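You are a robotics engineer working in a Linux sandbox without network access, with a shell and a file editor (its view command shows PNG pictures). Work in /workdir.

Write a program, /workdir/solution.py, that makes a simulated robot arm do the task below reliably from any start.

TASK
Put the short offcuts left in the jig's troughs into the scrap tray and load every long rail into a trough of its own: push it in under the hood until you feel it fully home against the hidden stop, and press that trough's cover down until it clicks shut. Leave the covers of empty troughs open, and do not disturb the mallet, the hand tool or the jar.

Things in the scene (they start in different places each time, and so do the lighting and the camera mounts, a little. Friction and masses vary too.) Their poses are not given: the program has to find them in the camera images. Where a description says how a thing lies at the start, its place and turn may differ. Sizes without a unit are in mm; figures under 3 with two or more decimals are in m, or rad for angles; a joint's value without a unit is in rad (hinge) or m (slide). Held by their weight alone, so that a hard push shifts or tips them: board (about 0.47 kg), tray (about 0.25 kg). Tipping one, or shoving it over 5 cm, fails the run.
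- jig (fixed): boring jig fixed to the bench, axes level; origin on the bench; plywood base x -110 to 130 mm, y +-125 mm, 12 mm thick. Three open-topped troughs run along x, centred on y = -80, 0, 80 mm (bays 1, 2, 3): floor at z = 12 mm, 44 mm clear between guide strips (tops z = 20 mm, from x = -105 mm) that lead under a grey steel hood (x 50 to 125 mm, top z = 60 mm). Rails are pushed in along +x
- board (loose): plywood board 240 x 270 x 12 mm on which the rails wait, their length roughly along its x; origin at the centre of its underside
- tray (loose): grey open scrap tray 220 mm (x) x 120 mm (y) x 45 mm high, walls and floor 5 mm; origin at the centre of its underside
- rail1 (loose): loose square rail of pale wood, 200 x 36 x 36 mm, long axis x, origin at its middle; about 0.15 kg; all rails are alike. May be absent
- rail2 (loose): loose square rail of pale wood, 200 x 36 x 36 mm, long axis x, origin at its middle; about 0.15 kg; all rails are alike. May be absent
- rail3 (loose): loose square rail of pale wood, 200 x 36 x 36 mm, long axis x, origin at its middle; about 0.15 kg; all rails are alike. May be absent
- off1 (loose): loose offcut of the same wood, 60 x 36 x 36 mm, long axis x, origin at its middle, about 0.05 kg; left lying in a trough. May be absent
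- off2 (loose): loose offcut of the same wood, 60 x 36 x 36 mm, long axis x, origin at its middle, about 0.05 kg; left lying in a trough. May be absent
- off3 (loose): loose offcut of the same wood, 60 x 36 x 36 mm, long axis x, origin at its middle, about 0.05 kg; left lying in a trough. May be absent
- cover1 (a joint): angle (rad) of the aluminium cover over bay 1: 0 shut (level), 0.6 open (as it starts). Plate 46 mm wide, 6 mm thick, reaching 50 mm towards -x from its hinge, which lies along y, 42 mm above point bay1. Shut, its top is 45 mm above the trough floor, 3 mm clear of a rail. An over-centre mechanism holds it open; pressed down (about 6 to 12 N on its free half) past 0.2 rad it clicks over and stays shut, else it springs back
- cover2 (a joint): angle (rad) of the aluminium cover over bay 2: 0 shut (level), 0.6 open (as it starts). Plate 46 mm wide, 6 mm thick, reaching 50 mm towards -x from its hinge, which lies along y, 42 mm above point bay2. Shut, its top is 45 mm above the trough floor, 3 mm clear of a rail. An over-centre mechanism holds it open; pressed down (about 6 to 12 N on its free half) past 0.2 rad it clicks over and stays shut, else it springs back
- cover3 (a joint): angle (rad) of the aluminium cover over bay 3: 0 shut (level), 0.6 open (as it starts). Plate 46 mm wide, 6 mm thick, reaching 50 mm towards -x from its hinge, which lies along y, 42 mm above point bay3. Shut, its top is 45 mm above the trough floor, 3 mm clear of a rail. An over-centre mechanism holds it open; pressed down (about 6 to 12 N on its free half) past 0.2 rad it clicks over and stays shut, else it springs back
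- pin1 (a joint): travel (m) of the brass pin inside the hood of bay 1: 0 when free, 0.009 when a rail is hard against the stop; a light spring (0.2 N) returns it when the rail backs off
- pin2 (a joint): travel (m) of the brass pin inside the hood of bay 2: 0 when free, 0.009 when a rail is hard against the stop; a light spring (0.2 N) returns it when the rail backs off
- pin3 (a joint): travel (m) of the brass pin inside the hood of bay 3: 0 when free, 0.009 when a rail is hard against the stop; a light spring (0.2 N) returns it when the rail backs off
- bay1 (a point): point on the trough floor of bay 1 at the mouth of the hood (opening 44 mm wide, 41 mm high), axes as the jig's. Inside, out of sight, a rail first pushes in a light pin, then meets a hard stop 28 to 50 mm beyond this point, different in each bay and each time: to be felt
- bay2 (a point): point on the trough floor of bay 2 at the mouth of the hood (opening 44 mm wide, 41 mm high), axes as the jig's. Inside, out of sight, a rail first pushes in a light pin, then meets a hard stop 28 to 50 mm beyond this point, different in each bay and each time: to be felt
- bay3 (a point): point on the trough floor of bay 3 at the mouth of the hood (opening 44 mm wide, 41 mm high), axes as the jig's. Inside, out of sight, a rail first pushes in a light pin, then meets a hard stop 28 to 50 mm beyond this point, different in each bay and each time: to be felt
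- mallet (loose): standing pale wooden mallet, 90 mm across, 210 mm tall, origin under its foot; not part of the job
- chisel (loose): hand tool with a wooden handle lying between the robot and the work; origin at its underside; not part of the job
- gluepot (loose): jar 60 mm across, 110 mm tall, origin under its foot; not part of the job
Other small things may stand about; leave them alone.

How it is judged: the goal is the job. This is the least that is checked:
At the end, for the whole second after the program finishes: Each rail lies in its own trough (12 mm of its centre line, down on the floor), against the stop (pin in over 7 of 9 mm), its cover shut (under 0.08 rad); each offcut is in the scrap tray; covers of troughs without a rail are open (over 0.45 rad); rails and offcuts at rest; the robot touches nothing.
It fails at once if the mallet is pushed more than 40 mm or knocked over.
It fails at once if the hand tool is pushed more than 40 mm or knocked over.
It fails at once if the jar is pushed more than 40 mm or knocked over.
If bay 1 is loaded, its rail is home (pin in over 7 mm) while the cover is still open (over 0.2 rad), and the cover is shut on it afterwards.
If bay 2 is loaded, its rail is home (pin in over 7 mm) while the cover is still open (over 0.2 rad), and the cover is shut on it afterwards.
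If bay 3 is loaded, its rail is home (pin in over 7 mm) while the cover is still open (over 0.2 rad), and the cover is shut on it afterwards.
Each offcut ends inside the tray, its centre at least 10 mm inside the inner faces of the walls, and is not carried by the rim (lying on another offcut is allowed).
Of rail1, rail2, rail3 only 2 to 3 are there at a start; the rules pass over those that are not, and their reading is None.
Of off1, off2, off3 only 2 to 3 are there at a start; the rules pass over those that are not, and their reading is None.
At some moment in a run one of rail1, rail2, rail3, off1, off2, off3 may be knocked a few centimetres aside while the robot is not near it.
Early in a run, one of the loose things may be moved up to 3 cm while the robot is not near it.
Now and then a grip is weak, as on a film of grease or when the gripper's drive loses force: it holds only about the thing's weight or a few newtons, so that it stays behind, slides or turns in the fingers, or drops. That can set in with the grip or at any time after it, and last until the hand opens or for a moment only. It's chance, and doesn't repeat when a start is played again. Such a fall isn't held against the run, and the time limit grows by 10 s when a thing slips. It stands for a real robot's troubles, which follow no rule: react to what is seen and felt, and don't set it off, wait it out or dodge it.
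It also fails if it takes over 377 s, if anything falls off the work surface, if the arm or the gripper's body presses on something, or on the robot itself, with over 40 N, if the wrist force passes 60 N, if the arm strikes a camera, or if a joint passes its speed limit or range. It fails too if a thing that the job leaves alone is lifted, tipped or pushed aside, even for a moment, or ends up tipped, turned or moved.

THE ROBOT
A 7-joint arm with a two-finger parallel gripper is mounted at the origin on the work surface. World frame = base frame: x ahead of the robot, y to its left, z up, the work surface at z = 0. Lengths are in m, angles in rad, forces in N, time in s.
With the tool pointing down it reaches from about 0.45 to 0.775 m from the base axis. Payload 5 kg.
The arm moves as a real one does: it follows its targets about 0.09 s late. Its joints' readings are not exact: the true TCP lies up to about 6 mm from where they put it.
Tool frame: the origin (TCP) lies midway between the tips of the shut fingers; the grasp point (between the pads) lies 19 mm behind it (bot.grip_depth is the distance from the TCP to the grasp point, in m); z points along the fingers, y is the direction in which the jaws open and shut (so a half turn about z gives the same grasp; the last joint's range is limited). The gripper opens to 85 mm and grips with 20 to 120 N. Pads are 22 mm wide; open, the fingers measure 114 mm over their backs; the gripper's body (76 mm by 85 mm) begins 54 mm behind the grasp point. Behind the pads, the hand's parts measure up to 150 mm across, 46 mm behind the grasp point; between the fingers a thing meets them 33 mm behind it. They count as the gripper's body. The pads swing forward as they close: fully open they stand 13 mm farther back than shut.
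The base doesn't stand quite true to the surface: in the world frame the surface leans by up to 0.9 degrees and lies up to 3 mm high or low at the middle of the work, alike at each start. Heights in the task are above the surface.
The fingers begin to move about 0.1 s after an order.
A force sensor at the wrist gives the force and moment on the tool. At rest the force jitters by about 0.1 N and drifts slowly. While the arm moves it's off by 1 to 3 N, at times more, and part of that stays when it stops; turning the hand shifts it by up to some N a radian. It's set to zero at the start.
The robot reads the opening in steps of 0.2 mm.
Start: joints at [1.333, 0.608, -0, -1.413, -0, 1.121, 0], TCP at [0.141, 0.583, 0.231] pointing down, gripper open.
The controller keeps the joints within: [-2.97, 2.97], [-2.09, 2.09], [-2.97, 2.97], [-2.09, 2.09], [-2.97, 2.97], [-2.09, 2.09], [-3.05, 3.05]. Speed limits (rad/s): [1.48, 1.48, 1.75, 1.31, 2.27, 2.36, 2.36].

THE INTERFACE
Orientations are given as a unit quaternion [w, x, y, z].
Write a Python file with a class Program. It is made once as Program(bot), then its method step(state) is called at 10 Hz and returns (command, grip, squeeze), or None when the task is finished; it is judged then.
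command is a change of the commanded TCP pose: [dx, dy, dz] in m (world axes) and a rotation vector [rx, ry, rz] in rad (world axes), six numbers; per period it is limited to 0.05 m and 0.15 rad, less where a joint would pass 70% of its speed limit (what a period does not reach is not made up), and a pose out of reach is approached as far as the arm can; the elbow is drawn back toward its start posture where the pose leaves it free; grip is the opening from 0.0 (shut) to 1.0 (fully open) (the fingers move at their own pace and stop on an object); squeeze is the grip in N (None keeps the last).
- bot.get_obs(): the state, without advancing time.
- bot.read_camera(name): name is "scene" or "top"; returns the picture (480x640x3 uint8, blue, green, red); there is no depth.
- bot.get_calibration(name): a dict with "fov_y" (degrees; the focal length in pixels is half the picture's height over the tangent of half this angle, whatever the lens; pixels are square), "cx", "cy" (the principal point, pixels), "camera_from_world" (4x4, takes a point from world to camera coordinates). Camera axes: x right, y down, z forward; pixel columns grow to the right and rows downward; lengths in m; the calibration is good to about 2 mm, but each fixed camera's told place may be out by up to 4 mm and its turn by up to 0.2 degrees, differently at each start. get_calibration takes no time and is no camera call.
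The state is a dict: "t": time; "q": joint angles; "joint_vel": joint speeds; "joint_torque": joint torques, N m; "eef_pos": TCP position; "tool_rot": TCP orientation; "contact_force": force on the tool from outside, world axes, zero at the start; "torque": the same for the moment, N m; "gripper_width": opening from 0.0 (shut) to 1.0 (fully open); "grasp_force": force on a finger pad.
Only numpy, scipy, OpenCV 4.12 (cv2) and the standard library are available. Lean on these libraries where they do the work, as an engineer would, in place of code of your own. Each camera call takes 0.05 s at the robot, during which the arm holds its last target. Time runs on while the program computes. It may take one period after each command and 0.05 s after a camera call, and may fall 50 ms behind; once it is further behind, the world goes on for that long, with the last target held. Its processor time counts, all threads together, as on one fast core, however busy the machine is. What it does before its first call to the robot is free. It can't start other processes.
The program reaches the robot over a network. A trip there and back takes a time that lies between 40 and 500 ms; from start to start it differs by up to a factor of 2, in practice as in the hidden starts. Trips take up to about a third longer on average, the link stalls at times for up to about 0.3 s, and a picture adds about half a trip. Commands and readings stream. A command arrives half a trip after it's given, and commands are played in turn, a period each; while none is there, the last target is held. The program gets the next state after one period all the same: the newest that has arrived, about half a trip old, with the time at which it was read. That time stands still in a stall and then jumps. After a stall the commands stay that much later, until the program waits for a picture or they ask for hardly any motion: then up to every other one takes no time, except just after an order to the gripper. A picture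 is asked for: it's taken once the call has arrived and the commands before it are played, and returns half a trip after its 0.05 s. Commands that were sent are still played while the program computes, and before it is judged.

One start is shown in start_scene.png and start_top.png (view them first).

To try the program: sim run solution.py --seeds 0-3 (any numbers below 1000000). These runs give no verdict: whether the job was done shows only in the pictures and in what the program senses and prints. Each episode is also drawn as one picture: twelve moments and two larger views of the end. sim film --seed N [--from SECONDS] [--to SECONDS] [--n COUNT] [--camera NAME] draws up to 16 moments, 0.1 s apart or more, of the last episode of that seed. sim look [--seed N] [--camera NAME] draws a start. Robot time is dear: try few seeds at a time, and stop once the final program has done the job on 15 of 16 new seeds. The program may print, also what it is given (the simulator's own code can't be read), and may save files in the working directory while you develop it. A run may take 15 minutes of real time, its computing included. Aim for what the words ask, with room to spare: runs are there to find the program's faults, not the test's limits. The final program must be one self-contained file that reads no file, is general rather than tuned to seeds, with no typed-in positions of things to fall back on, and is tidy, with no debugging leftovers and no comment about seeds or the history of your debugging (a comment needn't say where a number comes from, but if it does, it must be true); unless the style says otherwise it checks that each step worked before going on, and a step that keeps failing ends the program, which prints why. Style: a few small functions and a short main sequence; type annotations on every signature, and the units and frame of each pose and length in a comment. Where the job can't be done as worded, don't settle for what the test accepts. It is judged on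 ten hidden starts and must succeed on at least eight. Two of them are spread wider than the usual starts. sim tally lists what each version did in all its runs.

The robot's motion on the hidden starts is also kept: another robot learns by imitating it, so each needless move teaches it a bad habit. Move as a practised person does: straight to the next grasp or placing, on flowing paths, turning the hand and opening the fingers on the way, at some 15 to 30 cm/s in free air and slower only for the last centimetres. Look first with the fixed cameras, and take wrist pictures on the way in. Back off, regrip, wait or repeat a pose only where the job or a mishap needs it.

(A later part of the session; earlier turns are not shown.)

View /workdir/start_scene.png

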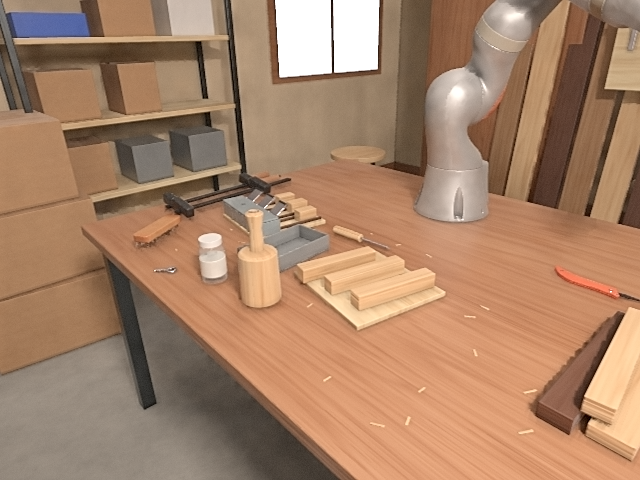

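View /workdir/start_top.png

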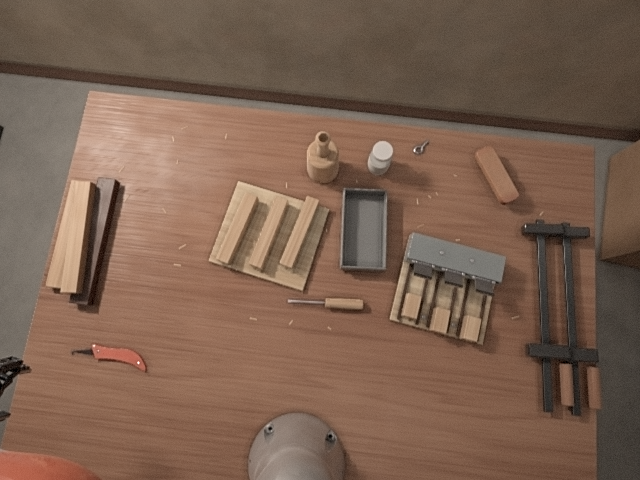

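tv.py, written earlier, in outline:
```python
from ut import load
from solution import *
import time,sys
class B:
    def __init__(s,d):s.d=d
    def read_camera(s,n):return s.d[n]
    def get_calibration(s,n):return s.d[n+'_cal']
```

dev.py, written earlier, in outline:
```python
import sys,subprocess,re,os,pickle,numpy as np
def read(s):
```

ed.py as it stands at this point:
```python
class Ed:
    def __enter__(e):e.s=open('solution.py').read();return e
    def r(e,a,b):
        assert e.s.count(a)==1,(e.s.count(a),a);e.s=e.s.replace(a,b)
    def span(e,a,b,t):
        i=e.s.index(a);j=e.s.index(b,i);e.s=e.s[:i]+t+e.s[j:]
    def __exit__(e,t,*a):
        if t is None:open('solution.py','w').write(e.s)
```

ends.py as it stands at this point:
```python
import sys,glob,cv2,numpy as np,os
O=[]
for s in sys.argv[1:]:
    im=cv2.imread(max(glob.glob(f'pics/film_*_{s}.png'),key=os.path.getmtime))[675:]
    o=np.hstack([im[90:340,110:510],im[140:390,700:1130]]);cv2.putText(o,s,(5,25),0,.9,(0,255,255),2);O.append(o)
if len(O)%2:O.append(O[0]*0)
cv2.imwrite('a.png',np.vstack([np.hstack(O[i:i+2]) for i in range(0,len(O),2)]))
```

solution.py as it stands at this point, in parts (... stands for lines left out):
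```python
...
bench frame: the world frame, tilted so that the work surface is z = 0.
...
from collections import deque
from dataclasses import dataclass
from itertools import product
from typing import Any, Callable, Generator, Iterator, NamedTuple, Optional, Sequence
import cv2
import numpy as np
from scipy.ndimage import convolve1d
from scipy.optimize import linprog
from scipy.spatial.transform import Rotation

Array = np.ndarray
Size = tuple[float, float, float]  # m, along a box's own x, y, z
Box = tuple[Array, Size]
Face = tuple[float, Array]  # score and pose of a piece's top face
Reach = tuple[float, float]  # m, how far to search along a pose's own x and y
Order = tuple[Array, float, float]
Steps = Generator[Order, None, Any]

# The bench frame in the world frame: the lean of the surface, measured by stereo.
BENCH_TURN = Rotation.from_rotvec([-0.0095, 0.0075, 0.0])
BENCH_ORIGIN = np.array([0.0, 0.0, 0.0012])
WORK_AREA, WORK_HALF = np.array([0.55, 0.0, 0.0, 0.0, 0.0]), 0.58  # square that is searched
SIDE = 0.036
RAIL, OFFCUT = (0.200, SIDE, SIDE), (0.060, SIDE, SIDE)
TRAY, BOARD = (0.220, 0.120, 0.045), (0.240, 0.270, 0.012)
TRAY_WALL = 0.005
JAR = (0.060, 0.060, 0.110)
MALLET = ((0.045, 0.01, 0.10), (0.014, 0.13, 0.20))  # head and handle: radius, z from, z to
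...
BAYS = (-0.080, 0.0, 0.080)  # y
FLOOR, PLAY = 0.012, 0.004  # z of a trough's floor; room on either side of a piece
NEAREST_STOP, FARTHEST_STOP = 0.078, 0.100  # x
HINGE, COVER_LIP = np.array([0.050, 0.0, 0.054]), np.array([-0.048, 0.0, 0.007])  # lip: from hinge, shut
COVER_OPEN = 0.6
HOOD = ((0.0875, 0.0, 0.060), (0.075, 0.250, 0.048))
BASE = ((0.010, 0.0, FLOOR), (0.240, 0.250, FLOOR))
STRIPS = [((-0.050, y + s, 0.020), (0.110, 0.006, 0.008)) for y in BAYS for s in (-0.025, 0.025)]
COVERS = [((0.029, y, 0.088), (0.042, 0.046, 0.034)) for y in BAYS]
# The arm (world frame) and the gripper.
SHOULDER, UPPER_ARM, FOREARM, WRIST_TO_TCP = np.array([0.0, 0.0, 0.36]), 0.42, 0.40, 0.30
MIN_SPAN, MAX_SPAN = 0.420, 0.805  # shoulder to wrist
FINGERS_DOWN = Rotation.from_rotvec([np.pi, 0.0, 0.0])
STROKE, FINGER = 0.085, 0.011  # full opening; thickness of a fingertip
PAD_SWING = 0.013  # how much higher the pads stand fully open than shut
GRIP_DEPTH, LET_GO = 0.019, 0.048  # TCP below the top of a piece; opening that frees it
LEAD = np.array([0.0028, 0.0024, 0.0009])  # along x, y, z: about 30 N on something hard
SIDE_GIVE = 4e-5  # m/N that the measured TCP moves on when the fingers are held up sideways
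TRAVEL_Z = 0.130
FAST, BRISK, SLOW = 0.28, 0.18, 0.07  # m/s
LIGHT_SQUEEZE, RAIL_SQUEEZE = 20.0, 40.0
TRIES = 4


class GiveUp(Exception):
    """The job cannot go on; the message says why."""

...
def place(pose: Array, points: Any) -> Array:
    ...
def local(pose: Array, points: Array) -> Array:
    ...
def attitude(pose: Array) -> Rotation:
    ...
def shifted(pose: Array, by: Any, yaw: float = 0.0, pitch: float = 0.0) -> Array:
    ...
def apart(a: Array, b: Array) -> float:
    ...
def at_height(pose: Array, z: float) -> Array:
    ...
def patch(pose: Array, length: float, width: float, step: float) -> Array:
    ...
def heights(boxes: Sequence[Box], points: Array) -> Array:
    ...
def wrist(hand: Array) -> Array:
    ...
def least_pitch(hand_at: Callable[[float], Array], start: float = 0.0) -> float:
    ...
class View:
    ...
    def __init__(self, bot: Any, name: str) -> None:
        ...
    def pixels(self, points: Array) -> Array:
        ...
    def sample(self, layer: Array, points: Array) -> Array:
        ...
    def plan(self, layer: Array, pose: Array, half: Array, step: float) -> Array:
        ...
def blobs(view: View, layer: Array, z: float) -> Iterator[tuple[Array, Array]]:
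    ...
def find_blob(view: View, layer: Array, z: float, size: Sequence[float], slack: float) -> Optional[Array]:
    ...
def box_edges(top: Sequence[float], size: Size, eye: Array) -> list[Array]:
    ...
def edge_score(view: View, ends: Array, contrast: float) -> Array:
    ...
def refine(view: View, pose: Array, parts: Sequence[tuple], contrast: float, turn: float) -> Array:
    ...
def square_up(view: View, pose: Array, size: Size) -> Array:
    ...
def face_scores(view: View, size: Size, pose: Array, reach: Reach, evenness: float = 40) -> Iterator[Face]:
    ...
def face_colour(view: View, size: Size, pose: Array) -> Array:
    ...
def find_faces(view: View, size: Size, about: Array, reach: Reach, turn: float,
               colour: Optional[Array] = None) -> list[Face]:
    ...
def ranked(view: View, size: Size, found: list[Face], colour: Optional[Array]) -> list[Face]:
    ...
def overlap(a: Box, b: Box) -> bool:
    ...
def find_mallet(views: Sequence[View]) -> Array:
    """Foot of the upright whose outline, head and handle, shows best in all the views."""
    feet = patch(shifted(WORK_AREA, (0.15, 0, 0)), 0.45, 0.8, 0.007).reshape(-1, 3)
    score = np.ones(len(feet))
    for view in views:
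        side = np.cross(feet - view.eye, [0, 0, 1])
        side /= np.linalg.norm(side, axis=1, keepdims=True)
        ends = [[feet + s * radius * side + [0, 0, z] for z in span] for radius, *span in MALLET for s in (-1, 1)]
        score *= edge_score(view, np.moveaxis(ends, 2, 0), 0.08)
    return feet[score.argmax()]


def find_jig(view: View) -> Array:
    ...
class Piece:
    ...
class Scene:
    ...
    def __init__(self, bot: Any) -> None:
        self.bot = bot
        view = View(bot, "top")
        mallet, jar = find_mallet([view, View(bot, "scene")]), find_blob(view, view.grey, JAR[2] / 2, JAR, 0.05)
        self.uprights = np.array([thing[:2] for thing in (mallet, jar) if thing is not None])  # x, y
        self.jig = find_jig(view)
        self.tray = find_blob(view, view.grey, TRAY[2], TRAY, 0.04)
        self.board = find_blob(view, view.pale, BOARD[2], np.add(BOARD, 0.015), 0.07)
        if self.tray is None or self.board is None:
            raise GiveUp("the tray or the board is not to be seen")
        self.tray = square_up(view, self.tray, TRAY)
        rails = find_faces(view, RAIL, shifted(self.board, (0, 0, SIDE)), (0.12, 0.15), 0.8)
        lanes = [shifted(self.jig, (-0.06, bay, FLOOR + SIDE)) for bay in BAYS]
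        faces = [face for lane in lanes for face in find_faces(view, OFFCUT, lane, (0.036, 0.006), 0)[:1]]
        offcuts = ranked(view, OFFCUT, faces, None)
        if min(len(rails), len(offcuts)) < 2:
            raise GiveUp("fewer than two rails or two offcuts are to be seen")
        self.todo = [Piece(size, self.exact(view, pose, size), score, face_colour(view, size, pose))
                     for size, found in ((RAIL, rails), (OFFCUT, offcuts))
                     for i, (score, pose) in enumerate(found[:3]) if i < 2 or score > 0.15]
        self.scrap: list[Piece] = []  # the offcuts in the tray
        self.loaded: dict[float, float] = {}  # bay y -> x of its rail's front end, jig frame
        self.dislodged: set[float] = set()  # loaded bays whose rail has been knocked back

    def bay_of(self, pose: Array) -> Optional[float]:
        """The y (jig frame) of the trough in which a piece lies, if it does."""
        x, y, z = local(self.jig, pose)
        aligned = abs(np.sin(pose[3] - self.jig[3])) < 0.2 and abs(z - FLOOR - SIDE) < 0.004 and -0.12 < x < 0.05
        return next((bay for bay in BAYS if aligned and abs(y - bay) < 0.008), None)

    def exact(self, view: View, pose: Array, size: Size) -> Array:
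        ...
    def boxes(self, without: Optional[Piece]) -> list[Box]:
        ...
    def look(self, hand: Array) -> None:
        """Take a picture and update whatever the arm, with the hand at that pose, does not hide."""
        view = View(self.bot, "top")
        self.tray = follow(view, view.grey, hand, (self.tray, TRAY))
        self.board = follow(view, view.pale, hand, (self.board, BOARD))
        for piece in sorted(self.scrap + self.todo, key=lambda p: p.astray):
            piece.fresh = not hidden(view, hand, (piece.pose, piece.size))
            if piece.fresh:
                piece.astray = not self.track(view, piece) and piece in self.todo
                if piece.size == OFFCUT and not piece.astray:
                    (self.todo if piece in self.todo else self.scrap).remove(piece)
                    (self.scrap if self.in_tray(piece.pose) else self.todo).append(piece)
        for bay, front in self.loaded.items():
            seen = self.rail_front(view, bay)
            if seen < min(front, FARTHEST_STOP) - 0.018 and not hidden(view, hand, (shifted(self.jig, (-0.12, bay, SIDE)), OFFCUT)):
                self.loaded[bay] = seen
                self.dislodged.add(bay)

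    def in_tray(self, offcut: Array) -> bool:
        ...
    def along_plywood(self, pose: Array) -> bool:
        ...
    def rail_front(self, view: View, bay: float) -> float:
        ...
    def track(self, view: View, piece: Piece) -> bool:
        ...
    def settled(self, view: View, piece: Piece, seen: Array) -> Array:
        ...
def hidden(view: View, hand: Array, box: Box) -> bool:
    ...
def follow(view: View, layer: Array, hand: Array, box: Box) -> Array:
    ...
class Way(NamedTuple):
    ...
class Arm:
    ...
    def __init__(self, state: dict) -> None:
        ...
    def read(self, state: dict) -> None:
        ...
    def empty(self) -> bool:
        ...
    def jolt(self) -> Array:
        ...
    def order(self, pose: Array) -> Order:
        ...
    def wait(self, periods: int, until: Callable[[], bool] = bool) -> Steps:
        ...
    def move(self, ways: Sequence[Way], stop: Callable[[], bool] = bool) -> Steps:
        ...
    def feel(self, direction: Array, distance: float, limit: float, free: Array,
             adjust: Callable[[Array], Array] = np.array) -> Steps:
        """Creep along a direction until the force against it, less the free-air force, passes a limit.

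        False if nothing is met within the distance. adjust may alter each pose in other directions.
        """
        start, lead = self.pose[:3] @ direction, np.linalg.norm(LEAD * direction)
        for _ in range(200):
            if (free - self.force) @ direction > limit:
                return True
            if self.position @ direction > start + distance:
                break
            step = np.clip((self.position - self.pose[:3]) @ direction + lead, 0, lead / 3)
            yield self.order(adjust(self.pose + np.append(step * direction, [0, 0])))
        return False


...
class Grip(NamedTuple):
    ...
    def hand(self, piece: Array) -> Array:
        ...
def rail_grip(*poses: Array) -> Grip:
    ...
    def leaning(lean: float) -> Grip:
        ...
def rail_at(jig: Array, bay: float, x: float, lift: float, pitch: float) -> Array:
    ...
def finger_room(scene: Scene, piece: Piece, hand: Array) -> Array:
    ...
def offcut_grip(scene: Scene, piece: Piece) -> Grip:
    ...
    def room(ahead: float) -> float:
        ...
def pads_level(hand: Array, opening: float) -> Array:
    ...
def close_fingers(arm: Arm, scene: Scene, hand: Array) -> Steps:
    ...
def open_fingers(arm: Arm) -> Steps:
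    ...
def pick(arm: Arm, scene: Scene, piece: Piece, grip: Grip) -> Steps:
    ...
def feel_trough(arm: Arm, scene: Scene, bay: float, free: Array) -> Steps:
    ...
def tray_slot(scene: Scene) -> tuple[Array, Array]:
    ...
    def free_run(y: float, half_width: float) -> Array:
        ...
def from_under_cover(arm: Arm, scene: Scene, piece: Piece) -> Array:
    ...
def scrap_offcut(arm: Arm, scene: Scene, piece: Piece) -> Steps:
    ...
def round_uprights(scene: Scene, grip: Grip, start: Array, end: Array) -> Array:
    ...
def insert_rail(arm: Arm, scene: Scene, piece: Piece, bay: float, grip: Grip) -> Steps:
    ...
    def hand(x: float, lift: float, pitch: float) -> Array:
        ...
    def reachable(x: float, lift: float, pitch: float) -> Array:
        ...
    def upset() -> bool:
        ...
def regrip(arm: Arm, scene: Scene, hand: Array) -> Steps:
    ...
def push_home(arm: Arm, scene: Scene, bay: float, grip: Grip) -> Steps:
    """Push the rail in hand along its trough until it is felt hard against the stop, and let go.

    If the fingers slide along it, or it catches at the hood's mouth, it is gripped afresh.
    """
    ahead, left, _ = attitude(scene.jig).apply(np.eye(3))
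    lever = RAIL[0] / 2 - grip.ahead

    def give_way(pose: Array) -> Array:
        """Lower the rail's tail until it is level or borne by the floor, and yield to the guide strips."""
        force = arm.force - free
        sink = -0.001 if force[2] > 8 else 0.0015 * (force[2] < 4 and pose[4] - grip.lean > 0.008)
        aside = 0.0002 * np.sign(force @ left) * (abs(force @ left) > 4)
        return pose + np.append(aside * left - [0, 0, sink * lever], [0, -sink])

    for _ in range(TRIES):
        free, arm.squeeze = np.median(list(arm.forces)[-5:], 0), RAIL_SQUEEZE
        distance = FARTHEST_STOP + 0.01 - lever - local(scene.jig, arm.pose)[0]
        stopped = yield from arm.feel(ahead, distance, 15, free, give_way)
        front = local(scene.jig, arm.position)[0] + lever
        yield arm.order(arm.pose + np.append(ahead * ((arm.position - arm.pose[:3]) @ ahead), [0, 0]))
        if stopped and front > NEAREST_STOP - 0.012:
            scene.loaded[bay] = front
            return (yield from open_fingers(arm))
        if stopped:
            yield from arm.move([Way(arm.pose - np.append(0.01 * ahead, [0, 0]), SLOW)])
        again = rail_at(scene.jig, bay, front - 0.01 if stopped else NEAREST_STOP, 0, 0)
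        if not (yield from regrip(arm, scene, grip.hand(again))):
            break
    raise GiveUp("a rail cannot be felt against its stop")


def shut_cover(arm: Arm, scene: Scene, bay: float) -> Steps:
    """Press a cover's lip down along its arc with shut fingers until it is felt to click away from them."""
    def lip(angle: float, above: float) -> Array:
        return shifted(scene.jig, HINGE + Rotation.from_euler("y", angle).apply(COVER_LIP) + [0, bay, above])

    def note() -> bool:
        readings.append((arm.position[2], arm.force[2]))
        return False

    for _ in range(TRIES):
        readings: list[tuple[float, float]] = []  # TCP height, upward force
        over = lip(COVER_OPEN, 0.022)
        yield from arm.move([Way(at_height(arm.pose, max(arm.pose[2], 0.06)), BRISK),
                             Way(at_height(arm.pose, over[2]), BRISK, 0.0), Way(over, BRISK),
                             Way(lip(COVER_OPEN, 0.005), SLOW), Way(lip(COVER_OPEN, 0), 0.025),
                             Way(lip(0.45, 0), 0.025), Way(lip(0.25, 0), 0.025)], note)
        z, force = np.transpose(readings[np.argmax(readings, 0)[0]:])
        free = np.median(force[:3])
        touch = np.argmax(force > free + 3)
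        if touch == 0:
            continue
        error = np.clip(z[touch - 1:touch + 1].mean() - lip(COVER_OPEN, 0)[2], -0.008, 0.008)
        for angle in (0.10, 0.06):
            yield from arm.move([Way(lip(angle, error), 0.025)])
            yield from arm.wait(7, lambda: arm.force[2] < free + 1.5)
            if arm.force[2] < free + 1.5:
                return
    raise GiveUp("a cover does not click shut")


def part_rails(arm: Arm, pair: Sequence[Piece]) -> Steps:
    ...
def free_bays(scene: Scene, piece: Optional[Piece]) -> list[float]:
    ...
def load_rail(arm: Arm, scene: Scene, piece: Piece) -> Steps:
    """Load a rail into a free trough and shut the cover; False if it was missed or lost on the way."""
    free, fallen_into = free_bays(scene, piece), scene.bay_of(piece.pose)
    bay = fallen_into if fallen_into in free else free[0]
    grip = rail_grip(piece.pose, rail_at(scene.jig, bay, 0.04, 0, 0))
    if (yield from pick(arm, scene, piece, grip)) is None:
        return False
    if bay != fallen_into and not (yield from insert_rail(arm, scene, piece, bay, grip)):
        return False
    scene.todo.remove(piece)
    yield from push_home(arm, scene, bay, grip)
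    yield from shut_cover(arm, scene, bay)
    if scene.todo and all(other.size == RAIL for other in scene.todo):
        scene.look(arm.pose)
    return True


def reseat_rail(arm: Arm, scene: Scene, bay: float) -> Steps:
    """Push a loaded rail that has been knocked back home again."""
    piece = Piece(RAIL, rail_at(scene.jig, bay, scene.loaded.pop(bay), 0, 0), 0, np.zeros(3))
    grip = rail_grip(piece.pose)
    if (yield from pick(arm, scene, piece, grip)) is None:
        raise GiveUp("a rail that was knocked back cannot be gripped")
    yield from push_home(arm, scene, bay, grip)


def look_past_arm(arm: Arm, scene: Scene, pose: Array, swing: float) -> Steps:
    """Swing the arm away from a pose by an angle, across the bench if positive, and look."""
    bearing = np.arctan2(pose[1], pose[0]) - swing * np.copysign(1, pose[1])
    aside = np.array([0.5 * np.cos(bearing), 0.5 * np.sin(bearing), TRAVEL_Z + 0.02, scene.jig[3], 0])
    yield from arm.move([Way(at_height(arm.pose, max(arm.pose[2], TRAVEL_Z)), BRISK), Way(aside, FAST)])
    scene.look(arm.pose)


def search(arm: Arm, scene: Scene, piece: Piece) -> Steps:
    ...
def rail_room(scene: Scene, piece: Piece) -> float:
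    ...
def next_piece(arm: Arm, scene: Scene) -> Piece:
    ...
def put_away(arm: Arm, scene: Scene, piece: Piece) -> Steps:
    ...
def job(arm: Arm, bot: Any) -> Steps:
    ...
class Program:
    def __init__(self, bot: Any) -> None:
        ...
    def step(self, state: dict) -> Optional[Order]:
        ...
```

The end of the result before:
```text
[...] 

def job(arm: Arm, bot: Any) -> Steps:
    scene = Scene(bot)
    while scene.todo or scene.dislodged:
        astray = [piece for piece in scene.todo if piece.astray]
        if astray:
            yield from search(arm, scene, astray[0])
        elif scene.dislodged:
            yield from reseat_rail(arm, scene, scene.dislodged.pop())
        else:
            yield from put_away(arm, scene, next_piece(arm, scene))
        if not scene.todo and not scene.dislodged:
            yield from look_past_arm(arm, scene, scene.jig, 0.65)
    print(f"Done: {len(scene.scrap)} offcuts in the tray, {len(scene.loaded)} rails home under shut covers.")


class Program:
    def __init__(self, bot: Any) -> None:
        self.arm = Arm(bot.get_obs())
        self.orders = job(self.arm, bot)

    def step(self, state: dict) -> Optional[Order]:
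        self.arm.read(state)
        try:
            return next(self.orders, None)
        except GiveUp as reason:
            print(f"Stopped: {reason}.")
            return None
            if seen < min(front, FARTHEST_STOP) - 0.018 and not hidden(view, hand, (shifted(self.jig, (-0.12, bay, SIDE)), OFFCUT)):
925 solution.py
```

```bash
cd /workdir; python3 - <<'E'
from tv import *
from dev import read
np.set_printoptions(precision=1)
for s in (2,3,7,8,9,11,12,13,14,16,17,18,19,20,21,22,23):
    L=read(s);P=[x for x in L if x[0]=='pic'];j=[x[1] for x in L if x[0]=='jig'][0];R=np.array([x[1] for x in L if x[0]=='row']);E=[x[1].split() for x in L if x[0]=='ev']
    o=[]
    for p in (P[0],P[-1]):
        v=View(B({'top':p[3],'top_cal':p[4]}),'top')
        o.append(np.array([25-50*v.sample(v.grey,patch(shifted(j,(0,b,.058)),.05,.012,.001)).mean() for b in BAYS]))
    T=[float(e[0]) for e in E if e[2:3]==['shut_cover']];c=[]
    for a,b in zip(T[::2],T[1::2]):
        r=R[(R[:,0]>a)&(R[:,0]<b+.4)];r=r[r[:,8].argmax():];k=np.argmax((r[:,11]>3.5)&(r[:,8]<.098));c.append(np.r_[r[k-1:k+1,8]*1e3-86.9,r[:,8].min()*1e3-61,r[:,11].max()])
    print(s,*o,'|',*c)
E
```

```text
2 [19.5 18.4 13.4] [-25.   24.8  25. ] |
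3 [19.1 19.8 20.6] [3.  3.7 4.2] | [ 3.7  0.6  7.  14. ] [ 4.7  0.8  9.3 13.8] [ 2.7 -0.3  6.2 13.3]
7 [20.1 20.  20.9] [2.8 2.7 3.6] | [ 3.7  0.9  7.1 14.9] [ 2.4 -0.   6.  14.3] [ 3.7  0.6  7.  15. ]
8 [17.2 19.6 21.1] [1.5 3.  0.3] | [ 3.6  0.9  7.2 16.2] [ 3.6  0.8  7.  14.9] [ 3.1  0.2  6.5 14.9]
9 [23.2 22.9 24.1] [2.4 2.4 2.4] | [ 3.5 -0.1  6.7 10.2] [ 0.8 -1.4  5.1 10.9] [ 2.9 -0.1  6.3  9.9]
11 [15.8 15.7  9.8] [2.4 0.  0.3] | [ 2.6  0.   6.2 15.4] [ 3.6  0.4  8.5 14.9] [ 3.4  0.9  7.  14.4]
12 [17.4 17.2 17.1] [-0.   1.5  1.5] | [ 1.7 -0.9  8.  14.2] [ 3.5  1.   7.1 13.7] [ 4.   0.7  7.4 12.9]
13 [16.8 17.4 18.5] [ 0.6  1.8 18.5] | [ 7.5 -0.8  8.2  9.9] [ 4.1  0.8  7.2 10.3]
14 [16.8 17.5 16.9] [2.1 1.8 1.3] | [ 3.6  1.   7.1 15. ] [ 2.5 -0.4  6.  14. ] [ 2.2 -0.1  5.9 13.7]
16 [18.6 19.  19.9] [ 0.9  0.8 19.9] | [ 3.   1.5  7.1 15. ] [ 4.2  0.4  7.1 14.7]
17 [19.8 11.7 17.8] [1.5 1.9 1.3] | [ 4.3  1.3  7.7 15.8] [ 4.6  0.8  7.7 15. ] [ 2.6 -0.1  6.1 14.8]
18 [19.  16.9 19.1] [-1.7 -0.7  0.4] | [ 2.4 -0.1  6.1 10.2] [ 3.6  0.9  7.1 13.3] [ 2.  -0.2  6.2 13.2]
19 [16.6 18.9 19.4] [1.  2.6 3.1] | [2.9 0.7 6.6 9.2] [ 1.7 -0.4  7.6 14. ] [ 4.1  1.2  7.6 13.4]
20 [17.  17.9 18.9] [1.9 2.  3.1] | [ 3.5  0.9  7.  14.9] [ 4.3  0.6  7.5 14.5] [ 4.4  1.   7.7 13.6]
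21 [25.  24.8 23.8] [3.4 2.8 2.4] | [ 3.4  0.3  6.7 15.1] [ 6.   1.6  8.7 14.6] [ 3.3  0.4  6.7 12.6]
22 [14.5 11.8 13.8] [ 0.   0.7 12.8] | [ 4.5  1.3  7.8 14.9] [ 4.   1.4  7.6 13.5]
23 [15.9 10.4 11.9] [ 0.4 -0.8 -1.2] | [ 3.5  0.8  7.  15.5] [ 2.6 -0.7  5.8 14.7] [ 2.3 -0.2  5.9 14. ]
```

```bash
cd /workdir; python3 - <<'E'
from ed import Ed
with Ed() as e:
    e.span("        free = np.median(force[:3])","            yield from arm.move([Way(lip(angle, error)",'''        z -= lip(COVER_OPEN, 0)[2]
        free = np.median(force[z > 0.006])
        touch = np.argmax((force > free + 3) & (z < 0.008))
        if touch == 0:
            continue
        error = np.clip(0, z[touch], z[touch - 1])  # the least height error that explains the first touch
        for angle in (0.12, 0.08):
''')
    e.r("LEAD = np.array([0.0028, 0.0024, 0.0009])  # along x, y, z: about 30 N on something hard","LEAD = 0.0027  # about 30 N against something hard, pushing level")
    e.r("start, lead = self.pose[:3] @ direction, np.linalg.norm(LEAD * direction)","start = self.pose[:3] @ direction");e.r("+ lead, 0, lead / 3","+ LEAD, 0, LEAD / 3")
    e.r("Creep along a direction until","Creep along a level direction until")
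    e.span("        mallet, jar = ","        self.jig = ","        self.uprights = np.array([find_mallet([view, View(bot, \"scene\")]), *find_jar(view)])  # x, y of each\n")
    e.r('"""Foot of the upright','"""The x, y of the upright')
    e.r("    return feet[score.argmax()]\n",'''    return feet[score.argmax(), :2]


def find_jar(view: View) -> list[Array]:
    """The x, y of every grey patch about as wide as the jar and no longer than it is tall."""
    return [pose[:2] for pose, extent in blobs(view, view.grey, JAR[2] / 2)
            if extent.min() > 0.7 * JAR[0] and extent.max() < JAR[2] + 0.01]
''')
    e.r("""            seen = self.rail_front(view, bay)
            if seen < min(front, FARTHEST_STOP) - 0.018 and not hidden(view, hand, (shifted(self.jig, (-0.12, bay, SIDE)), OFFCUT)):""",
"""            seen, tail = self.rail_front(view, bay), shifted(self.jig, (-0.12, bay, SIDE))
            if seen < min(front, FARTHEST_STOP) - 0.018 and not hidden(view, hand, (tail, OFFCUT)):""")
    e.span("    piece = Piece(RAIL, rail_at(scene.jig, bay, scene.loaded.pop","def look_past_arm",'''    front = scene.loaded.pop(bay)
    piece = Piece(RAIL, rail_at(scene.jig, bay, front, 0, 0), 0, np.zeros(3))
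    grip = rail_grip(piece.pose)
    scene.reseats += 1
    if scene.reseats > TRIES or (yield from pick(arm, scene, piece, grip)) is None:
        raise GiveUp("a rail that was knocked back cannot be brought home again")
    yield from push_home(arm, scene, bay, grip)


''')
    e.r("has been knocked back\n","has been knocked back\n        self.reseats = 0\n")
    e.r("Order = tuple[Array, float, float]","Order = tuple[Array, float, float]  # command (m, rad; world axes), grip (0 to 1), squeeze (N)")
    e.r("[0] < 0.5\n","[0] < 0.5  # where grey shows instead, it lies beneath\n")
    e.r("def bay_of","def bay_of")
    e.r("    ahead, left, _ = attitude(scene.jig).apply(np.eye(3))\n    lever = RAIL[0] / 2 - grip.ahead","    ahead, left, _ = attitude(scene.jig).apply(np.eye(3))\n    lever = RAIL[0] / 2 - grip.ahead  # from the TCP to the rail's front end")
    e.r("RAIL_SQUEEZE = 20.0, 40.0","RAIL_SQUEEZE = 20.0, 40.0  # N");e.r("TRAVEL_Z = 0.130","TRAVEL_Z = 0.130  # TCP height at which a piece in hand clears the open covers")
E
python3 - <<'E'
from tv import *
for i in range(24):print(Scene(B(load(i))).uprights[1:].ravel(),end=' ')
E
python3 dev.py 100-107 | grep -v "True True\|drawn\|< push"; python3 ends.py $(seq 100 107)
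```

View /workdir/a.png

```text
[ 0.825 -0.11 ] [ 0.804 -0.092] [ 0.8   -0.121] [ 0.792 -0.11 ] [ 0.81  -0.115] [] [ 0.735 -0.086] [ 0.807 -0.11 ] [ 0.743 -0.066] [ 0.789 -0.094] [ 0.063  0.083  0.735 -0.118] [ 0.782 -0.088] [ 0.786 -0.111] [ 0.813 -0.094] [ 0.849 -0.025] [ 0.777 -0.031] [ 0.804 -0.103  0.621 -0.557] [ 0.735 -0.037] [ 0.75  -0.052] [ 0.779 -0.109] [ 0.762 -0.115] [ 0.792 -0.059] [ 0.752 -0.076] [ 0.034  0.084  0.752 -0.079] 
seed 100: ran (78.85 s, 0.54 s of it while the program computed)
  peaks : {'wrist_N': 38.41, 'joint_speed': 0.62}
    Done: 2 offcuts in the tray, 3 rails home under shut covers.
      4.7 < feel_trough None bias [0.9 6.6 0. ]
      10.6 MOVED O[571.3  90.6  41.   -4.6   0. ] [33.8 21.4  0.  -5.7  0. ] astray False False
      15.9 > regrip
      17.2 MOVED R[ 531.7 -127.2   48.    17.1    0. ] [0. 0. 0. 0. 0.] astray False True
      31.9 < scrap_offcut False
      31.9 > search
      34.2 MOVED O[478.6 265.7  48.   -7.6   0. ] [-0. -0.  0.  0.  0.] astray True False
seed 101: ran (60.58 s, 0.17 s of it while the program computed)
  peaks : {'wrist_N': 34.41, 'joint_speed': 0.57}
    Done: 2 offcuts in the tray, 2 rails home under shut covers.
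      5.9 MOVED R[513.5 417.2  48.   23.9   0. ] [4.1 8.6 0.  0.2 0. ] astray False False
      7.6 < feel_trough None bias [-0.   0.2  0. ]
      47.5 > reseat_rail
seed 102: ran (50.43 s, 0.28 s of it while the program computed)
  peaks : {'wrist_N': 27.66, 'joint_speed': 0.61}
    Done: 2 offcuts in the tray, 2 rails home under shut covers.
      3.9 MOVED O[464.  435.4  75.7  -2.9  38. ] [64.4 57.7 27.7  0.6 37.9] astray False False
      5.1 < feel_trough None bias [-0.2 -3.5  0. ]
      8.2 MOVED O[397.4 377.8  48.   -3.2   0. ] [-66.6 -57.6 -27.7  -0.3 -37.9] astray False False
      11.7 MOVED O[415.3 376.7  48.   -3.5   0. ] [18.  -1.1  0.  -0.3  0. ] astray False False
seed 103: ran (71.28 s, 0.19 s of it while the program computed)
  peaks : {'wrist_N': 42.04, 'joint_speed': 0.61}
    Done: 2 offcuts in the tray, 3 rails home under shut covers.
      6.6 < feel_trough None bias [ 1.1 -9.6  0. ]
      30.3 MOVED O[ 621.8 -112.5   41.     0.1    0. ] [  7.2 -37.2   0.    0.9   0. ] astray False False
seed 104: ran (59.74 s, 0.25 s of it while the program computed)
  peaks : {'wrist_N': 37.44, 'joint_speed': 0.55}
    Done: 3 offcuts in the tray, 2 rails home under shut covers.
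      5.1 < feel_trough None bias [-0.2 -1.5  0. ]
      12.1 MOVED O[598.6 -38.2  41.    2.6   0. ] [ 1.4  7.5  0.  -0.2  0. ] astray False False
      17.8 > regrip
      19.1 MOVED R[ 488.1 -384.    48.   -58.9    0. ] [0. 0. 0. 0. 0.] astray False True
seed 105: ran (57.66 s, 0.27 s of it while the program computed)
  peaks : {'wrist_N': 43.13, 'joint_speed': 0.6}
    Done: 3 offcuts in the tray, 2 rails home under shut covers.
      4.6 < feel_trough None bias [ 0.  -7.7  0. ]
      32.0 MOVED O[449.2 136.   48.    0.1   0. ] [-33.   -0.1   0.    0.    0. ] astray False False
      36.9 > regrip
      38.2 MOVED R[ 550.1 -261.5   48.   -29.8    0. ] [0. 0. 0. 0. 0.] astray False True
seed 106: ran (62.18 s, 0.27 s of it while the program computed)
  peaks : {'wrist_N': 23.62, 'joint_speed': 0.6}
    Done: 3 offcuts in the tray, 2 rails home under shut covers.
      7.7 < feel_trough None bias [0.  1.9 0. ]
      49.6 < scrap_offcut False
      49.6 > search
      51.9 MOVED O[ 487.7 -123.5   48.    -0.3    0. ] [ 0.5 -0.  -0.   0.   0. ] astray True False
seed 107: ran (58.89 s, 0.21 s of it while the program computed)
  peaks : {'wrist_N': 26.05, 'joint_speed': 0.61}
    Done: 3 offcuts in the tray, 2 rails home under shut covers.
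8 run
      4.0 MOVED O[417.7 342.4  48.    4.2   0. ] [-14.8  -1.1   0.    0.    0. ] astray False False
      4.9 < feel_trough None bias [-0.4  6.   0. ]
      11.9 MOVED O[435.6 343.7  48.    4.2   0. ] [18.   1.3  0.   0.   0. ] astray False False
```

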